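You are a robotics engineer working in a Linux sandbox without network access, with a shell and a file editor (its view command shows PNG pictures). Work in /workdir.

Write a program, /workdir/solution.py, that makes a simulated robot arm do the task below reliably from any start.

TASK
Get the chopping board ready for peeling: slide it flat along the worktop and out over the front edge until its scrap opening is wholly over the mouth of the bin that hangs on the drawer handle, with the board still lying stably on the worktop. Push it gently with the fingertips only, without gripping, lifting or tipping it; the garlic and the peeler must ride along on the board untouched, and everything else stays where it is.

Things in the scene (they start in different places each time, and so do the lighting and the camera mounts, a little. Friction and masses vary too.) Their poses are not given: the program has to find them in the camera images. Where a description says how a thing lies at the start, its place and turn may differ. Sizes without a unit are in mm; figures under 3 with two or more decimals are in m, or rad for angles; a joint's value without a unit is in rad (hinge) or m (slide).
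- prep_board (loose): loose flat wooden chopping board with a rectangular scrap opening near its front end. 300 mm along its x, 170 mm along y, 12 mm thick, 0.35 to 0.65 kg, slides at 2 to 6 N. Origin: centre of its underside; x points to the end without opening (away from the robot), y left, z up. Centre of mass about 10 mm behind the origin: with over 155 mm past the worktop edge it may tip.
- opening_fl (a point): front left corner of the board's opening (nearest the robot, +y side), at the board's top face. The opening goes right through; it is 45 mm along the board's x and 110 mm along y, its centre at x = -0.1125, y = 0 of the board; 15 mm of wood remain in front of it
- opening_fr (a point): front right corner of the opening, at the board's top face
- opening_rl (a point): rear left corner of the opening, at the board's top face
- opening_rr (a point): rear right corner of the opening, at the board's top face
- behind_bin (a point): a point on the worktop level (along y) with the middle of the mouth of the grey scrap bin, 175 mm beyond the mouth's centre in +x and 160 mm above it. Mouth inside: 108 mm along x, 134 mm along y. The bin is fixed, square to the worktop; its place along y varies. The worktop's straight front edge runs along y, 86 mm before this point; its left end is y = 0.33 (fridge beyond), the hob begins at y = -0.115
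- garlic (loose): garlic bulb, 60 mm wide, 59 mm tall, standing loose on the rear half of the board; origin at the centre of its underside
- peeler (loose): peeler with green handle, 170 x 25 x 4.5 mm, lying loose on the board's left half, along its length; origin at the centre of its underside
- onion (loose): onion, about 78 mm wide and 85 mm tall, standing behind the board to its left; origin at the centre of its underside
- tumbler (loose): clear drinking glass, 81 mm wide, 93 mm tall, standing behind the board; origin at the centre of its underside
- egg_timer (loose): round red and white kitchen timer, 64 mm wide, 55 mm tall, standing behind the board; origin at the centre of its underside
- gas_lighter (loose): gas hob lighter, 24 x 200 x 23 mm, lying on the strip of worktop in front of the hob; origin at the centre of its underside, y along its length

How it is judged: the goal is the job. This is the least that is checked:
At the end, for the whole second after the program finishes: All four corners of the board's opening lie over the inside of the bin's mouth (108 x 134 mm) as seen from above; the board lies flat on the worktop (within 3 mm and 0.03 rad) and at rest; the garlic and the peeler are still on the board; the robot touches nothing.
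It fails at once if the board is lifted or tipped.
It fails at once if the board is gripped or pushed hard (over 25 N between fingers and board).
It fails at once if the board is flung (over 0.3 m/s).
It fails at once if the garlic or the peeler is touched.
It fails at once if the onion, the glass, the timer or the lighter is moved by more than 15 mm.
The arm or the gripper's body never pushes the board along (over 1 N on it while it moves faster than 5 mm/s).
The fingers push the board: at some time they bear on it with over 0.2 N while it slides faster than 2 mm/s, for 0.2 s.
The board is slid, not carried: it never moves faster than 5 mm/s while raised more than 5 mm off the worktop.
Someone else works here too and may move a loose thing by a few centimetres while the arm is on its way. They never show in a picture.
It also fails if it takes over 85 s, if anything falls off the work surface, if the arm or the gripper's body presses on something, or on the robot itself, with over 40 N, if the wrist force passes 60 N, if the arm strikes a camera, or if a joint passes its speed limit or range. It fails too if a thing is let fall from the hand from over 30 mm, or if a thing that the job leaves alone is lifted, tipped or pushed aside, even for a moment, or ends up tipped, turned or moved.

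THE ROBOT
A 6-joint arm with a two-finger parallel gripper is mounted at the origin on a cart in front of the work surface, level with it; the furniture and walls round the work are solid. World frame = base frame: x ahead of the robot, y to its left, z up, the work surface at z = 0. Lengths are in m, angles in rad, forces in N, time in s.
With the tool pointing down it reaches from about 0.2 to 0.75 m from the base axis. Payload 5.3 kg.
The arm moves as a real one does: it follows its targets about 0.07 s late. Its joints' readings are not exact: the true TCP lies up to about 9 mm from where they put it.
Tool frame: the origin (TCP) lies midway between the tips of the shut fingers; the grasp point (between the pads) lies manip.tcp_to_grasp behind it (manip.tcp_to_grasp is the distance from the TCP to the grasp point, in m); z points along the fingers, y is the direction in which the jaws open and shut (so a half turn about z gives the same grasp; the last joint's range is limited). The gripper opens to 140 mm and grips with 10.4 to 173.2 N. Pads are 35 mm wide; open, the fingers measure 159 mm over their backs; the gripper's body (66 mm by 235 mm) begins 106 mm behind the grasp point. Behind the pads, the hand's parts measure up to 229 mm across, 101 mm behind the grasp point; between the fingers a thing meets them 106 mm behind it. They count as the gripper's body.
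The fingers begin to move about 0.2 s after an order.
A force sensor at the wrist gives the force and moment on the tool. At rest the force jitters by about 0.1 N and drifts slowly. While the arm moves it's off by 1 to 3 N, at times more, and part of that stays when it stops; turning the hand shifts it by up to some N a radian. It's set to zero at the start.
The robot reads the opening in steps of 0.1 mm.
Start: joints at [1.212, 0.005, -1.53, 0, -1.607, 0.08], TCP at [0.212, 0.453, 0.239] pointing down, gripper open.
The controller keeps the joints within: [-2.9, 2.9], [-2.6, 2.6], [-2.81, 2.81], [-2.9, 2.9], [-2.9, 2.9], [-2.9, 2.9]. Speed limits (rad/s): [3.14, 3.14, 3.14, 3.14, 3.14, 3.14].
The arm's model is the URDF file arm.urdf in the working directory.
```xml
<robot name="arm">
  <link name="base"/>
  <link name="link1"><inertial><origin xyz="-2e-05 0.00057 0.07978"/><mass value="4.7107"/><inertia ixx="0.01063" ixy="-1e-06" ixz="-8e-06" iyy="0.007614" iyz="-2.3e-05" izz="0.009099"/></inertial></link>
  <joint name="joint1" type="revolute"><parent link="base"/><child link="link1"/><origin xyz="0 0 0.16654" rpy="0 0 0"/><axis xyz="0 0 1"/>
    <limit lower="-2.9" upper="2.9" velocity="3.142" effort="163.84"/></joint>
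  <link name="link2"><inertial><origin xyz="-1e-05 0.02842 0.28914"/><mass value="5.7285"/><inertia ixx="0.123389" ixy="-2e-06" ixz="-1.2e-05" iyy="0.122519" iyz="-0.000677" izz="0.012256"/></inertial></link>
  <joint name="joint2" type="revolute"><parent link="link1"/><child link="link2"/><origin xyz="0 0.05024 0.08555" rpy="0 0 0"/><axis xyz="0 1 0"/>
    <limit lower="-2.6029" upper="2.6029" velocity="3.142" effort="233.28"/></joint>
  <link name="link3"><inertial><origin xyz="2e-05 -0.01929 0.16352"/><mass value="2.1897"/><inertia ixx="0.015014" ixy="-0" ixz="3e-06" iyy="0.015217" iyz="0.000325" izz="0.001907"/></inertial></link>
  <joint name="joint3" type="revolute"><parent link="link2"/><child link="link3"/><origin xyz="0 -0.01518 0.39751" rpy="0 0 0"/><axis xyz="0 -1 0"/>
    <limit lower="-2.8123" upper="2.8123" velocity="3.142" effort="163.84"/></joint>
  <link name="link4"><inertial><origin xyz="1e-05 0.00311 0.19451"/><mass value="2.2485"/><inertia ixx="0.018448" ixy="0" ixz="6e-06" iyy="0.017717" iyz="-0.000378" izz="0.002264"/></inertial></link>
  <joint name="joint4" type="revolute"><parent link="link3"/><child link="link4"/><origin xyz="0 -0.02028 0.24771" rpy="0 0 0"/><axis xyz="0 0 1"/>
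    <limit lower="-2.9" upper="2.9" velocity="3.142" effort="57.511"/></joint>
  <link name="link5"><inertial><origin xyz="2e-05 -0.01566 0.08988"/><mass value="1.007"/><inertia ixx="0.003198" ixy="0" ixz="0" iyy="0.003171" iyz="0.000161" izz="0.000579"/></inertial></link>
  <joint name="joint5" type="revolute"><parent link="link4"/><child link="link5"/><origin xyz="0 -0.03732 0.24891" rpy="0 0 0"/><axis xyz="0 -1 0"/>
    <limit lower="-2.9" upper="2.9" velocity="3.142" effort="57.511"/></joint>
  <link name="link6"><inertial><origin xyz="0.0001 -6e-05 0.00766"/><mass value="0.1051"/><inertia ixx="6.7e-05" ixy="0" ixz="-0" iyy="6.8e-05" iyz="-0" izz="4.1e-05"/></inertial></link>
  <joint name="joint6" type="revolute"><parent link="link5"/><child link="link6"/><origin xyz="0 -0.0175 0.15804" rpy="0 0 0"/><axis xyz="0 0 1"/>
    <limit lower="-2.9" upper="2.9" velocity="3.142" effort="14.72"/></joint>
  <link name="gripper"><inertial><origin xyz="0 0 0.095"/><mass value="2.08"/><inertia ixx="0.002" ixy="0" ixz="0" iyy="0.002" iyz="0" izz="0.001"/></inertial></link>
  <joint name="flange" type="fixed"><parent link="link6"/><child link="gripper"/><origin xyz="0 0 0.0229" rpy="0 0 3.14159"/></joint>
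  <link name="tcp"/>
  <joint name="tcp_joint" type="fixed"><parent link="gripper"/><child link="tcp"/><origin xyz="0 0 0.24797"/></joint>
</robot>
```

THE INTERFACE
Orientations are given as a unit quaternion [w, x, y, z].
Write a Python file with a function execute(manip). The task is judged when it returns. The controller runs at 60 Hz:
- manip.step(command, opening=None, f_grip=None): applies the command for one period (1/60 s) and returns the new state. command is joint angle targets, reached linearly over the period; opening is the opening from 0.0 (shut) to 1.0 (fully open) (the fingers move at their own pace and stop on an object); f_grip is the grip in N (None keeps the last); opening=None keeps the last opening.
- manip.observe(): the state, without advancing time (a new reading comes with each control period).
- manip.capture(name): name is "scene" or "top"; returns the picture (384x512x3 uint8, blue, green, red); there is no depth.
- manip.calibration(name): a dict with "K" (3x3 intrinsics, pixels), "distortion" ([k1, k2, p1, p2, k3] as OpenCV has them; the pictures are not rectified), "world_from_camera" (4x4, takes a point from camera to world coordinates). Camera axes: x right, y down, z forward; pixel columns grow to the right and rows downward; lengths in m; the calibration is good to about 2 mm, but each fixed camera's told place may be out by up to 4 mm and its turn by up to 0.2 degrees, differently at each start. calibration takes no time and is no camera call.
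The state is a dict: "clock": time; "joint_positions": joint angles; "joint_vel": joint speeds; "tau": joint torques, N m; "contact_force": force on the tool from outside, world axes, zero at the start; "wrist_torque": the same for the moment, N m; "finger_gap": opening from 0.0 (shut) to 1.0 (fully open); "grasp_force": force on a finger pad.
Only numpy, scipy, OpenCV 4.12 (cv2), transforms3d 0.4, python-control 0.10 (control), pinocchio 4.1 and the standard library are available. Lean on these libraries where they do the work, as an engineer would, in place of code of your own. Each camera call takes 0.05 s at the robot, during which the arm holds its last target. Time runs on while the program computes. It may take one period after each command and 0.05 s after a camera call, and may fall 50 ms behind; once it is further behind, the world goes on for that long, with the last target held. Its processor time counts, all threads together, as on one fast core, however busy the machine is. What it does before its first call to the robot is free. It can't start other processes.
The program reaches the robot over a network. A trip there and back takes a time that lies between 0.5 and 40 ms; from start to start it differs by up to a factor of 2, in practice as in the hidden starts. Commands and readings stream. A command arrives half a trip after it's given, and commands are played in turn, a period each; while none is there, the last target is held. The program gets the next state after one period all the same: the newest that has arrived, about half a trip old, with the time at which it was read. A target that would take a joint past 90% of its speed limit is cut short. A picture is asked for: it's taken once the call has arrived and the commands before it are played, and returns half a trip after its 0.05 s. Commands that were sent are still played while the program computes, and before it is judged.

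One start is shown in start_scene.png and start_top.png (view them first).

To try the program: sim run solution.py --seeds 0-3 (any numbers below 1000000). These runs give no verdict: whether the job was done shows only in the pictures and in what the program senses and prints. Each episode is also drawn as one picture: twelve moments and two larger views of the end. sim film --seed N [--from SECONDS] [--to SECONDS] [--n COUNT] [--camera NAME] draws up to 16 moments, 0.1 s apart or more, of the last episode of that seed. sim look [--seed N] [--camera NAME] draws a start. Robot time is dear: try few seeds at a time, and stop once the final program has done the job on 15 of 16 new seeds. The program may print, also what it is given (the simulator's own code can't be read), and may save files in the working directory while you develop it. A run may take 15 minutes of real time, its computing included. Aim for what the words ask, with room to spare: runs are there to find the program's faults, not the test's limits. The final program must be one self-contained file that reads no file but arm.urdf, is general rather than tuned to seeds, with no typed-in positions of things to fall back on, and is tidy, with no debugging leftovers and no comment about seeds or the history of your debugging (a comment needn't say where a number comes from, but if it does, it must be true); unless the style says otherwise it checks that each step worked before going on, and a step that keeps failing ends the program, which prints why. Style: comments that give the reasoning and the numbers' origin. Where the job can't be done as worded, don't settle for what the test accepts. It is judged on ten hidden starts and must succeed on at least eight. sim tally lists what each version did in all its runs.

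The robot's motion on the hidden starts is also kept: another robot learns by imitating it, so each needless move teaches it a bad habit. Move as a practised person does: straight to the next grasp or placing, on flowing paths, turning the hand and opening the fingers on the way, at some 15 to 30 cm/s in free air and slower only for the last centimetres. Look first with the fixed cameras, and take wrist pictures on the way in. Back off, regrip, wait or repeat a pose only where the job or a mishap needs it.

View /workdir/start_scene.png

View /workdir/start_top.png

```bash
cd /workdir; ls -la; sim --help; sim run --help; sim look --help; sim film --help; nproc
```

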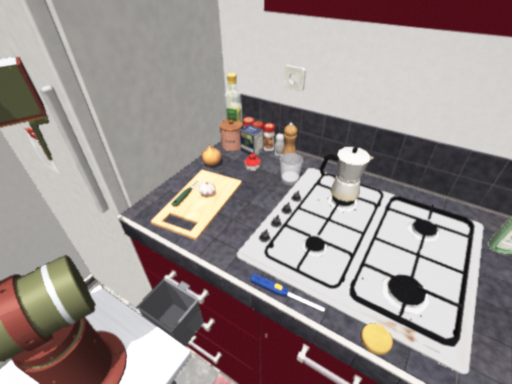

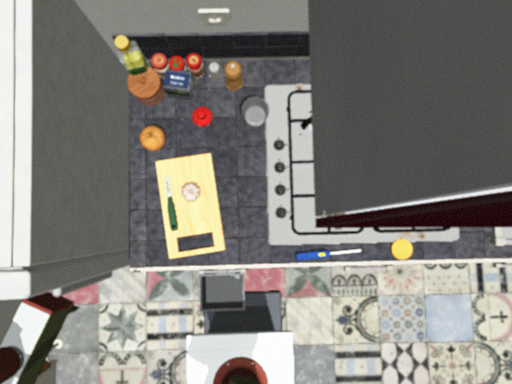

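```text
total 616
drwxr-xr-x  3 agent agent   4096 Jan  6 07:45 .
drwxr-xr-x 23 root  root    4096 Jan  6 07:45 ..
-rw-r--r--  1 agent agent   3051 Jan  1  1970 arm.urdf
drwxr-xr-x  2 agent agent   4096 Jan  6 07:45 pics
-rw-r--r--  1 agent agent 273068 Jan  1  1970 start_scene.png
-rw-r--r--  1 agent agent 338305 Jan  1  1970 start_top.png
usage: sim [-h] {run,look,film,tally} ...

positional arguments:
  {run,look,film,tally}

options:
  -h, --help            show this help message and exit
usage: sim run [-h] [--seeds SEEDS] [--film] program

positional arguments:
  program

options:
  -h, --help     show this help message and exit
  --seeds SEEDS
  --film
usage: sim look [-h] [--seed SEED] [--camera CAMERA]

options:
  -h, --help       show this help message and exit
  --seed SEED
  --camera CAMERA
usage: sim film [-h] [--seed SEED] [--from START] [--to STOP] [--n N]
                [--camera CAMERA]

options:
  -h, --help       show this help message and exit
  --seed SEED
  --from START
  --to STOP
  --n N
  --camera CAMERA
4
```

```bash
cd /workdir; mkdir -p dev; cat > dev/grab.py <<'E'
import numpy as np, cv2, pickle, time, os, glob
def execute(manip):
    n=len(glob.glob('dev/cap_*.pkl'))
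    d={}
    for c in ('scene','top'):
        d[c]=manip.capture(c); d[c+'_cal']=manip.calibration(c)
        d[c+'2']=manip.capture(c)
    d['state']=manip.observe()
    pickle.dump(d,open('dev/cap_%03d.pkl'%n,'wb'))
    if n<2:
        print(d['scene_cal'],d['top_cal'],d['state'],manip.tcp_to_grasp,[a for a in dir(manip) if a[0]!='_'])
E
sim run dev/grab.py --seeds 0-1; ls dev pics; sim look --seed 2; sim tally
python -c "
import cv2
for c,(x0,y0,x1,y1) in (('top',(110,90,330,384)),('scene',(90,130,330,384))):
    i=cv2.imread('start_%s.png'%c); cv2.imwrite('dev/z_%s.png'%c,cv2.resize(i[y0:y1,x0:x1],None,fx=4,fy=4,interpolation=cv2.INTER_CUBIC))
"
```

View /workdir/dev/z_top.png

View /workdir/dev/z_scene.png

```text
seed 0: ran (1.51 s)
  peaks (forces smoothed over 0.04 s; joint_speed as a share of its limit): {'wrist_N': 0.06, 'joint_speed': 0.0}
  printed:
    {'K': array([[303.88721129,   0.        , 255.37360515],
           [  0.        , 303.88721129, 197.9824008 ],
           [  0.        ,   0.        ,   1.        ]]), 'distortion': array([0.01465683, 0.        , 0.        , 0.        , 0.        ]), 'world_from_camera': array([[ 0.55075407, -0.56698285,  0.61253604, -0.00751791],
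           [-0.83431921, -0.3527663 ,  0.42363591, -0.46764471],
           [-0.02411222, -0.74436979, -0.66733216,  0.68426147],
           [ 0.        ,  0.        ,  0.        ,  1.        ]])} {'K': array([[497.68301701,   0.        , 256.86740307],
           [  0.        , 497.68301701, 185.36508648],
           [  0.        ,   0.        ,   1.        ]]), 'distortion': array([0.05440278, 0.        , 0.        , 0.        , 0.        ]), 'world_from_camera': array([[ 4.08855975e-03, -9.95004203e-01,  9.97492856e-02,
             4.62379041e-01],
           [-9.99990084e-01, -4.24425099e-03, -1.34866495e-03,
            -2.62115244e-02],
           [ 1.76528829e-03, -9.97427823e-02, -9.95011689e-01,
             1.51573241e+00],
           [ 0.00000000e+00,  0.00000000e+00,  0.00000000e+00,
             1.00000000e+00]])} {'clock': 0.2083, 'joint_positions': array([ 1.21220728e+00,  5.60238864e-03, -1.53023791e+00,  1.68522094e-04,
           -1.60670125e+00,  8.02119144e-02]), 'joint_vel': array([ 0.00111423,  0.00100736,  0.00112575, -0.00179887, -0.00061723,
            0.00047469]), 'tau': array([-9.74925003e-03, -2.88182668e+01,  2.82906601e+01, -1.63476130e+00,
           -8.82262315e-02, -2.65096814e-03]), 'contact_force': array([-0.0170769 ,  0.00594661, -0.00127507]), 'wrist_torque': array([0.00798547, 0.00758344, 0.0111279 ]), 'grasp_force': 0.0, 'finger_gap': 1.0000071275837492} 0.0115 ['PlanningError', 'calibration', 'capture', 'observe', 'step', 'tcp_to_grasp']
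seed 1: ran (1.51 s)
  peaks (forces smoothed over 0.04 s; joint_speed as a share of its limit): {'wrist_N': 0.06, 'joint_speed': 0.0}
  printed:
    {'K': array([[303.88721129,   0.        , 255.37360515],
           [  0.        , 303.88721129, 197.9824008 ],
           [  0.        ,   0.        ,   1.        ]]), 'distortion': array([0.01465683, 0.        , 0.        , 0.        , 0.        ]), 'world_from_camera': array([[ 0.56100282, -0.54779888,  0.62063856,  0.00778796],
           [-0.82780793, -0.36839107,  0.42310998, -0.44984407],
           [-0.00314147, -0.75113541, -0.66014068,  0.68884603],
           [ 0.        ,  0.        ,  0.        ,  1.        ]])} {'K': array([[497.68301701,   0.        , 256.86740307],
           [  0.        , 497.68301701, 185.36508648],
           [  0.        ,   0.        ,   1.        ]]), 'distortion': array([0.05440278, 0.        , 0.        , 0.        , 0.        ]), 'world_from_camera': array([[-0.01933907, -0.99678401,  0.07776657,  0.46462882],
           [-0.99979923,  0.01887228, -0.00673299, -0.03765709],
           [ 0.00524371, -0.07788116, -0.99694886,  1.51283664],
           [ 0.        ,  0.        ,  0.        ,  1.        ]])} {'clock': 0.2083, 'joint_positions': array([ 1.21220316e+00,  5.60826360e-03, -1.53024132e+00,  1.69871270e-04,
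           -1.60668913e+00,  8.02180784e-02]), 'joint_vel': array([-0.00017229,  0.0001487 , -0.00121968,  0.00183299,  0.00199714,
            0.00017411]), 'tau': array([ 5.81595512e-03, -2.88104380e+01,  2.82764122e+01, -1.63732716e+00,
           -8.62382570e-02, -4.03796910e-03]), 'contact_force': array([-0.07768527, -0.00239647, -0.06449879]), 'wrist_torque': array([-0.00238158, -0.00148986,  0.00223765]), 'grasp_force': 0.0, 'finger_gap': 1.0000071275837492} 0.0115 ['PlanningError', 'calibration', 'capture', 'observe', 'step', 'tcp_to_grasp']
2 run
dev:
cap_000.pkl
grab.py

pics:
picture: /workdir/pics/look_1.png
version 1, dev/grab.py: 2 runs, on seeds 0-1; peak wrist force 0 N, highest fall 0 mm, largest shift of a thing to be left alone 0 mm
The program as it stands hasn't run.
```

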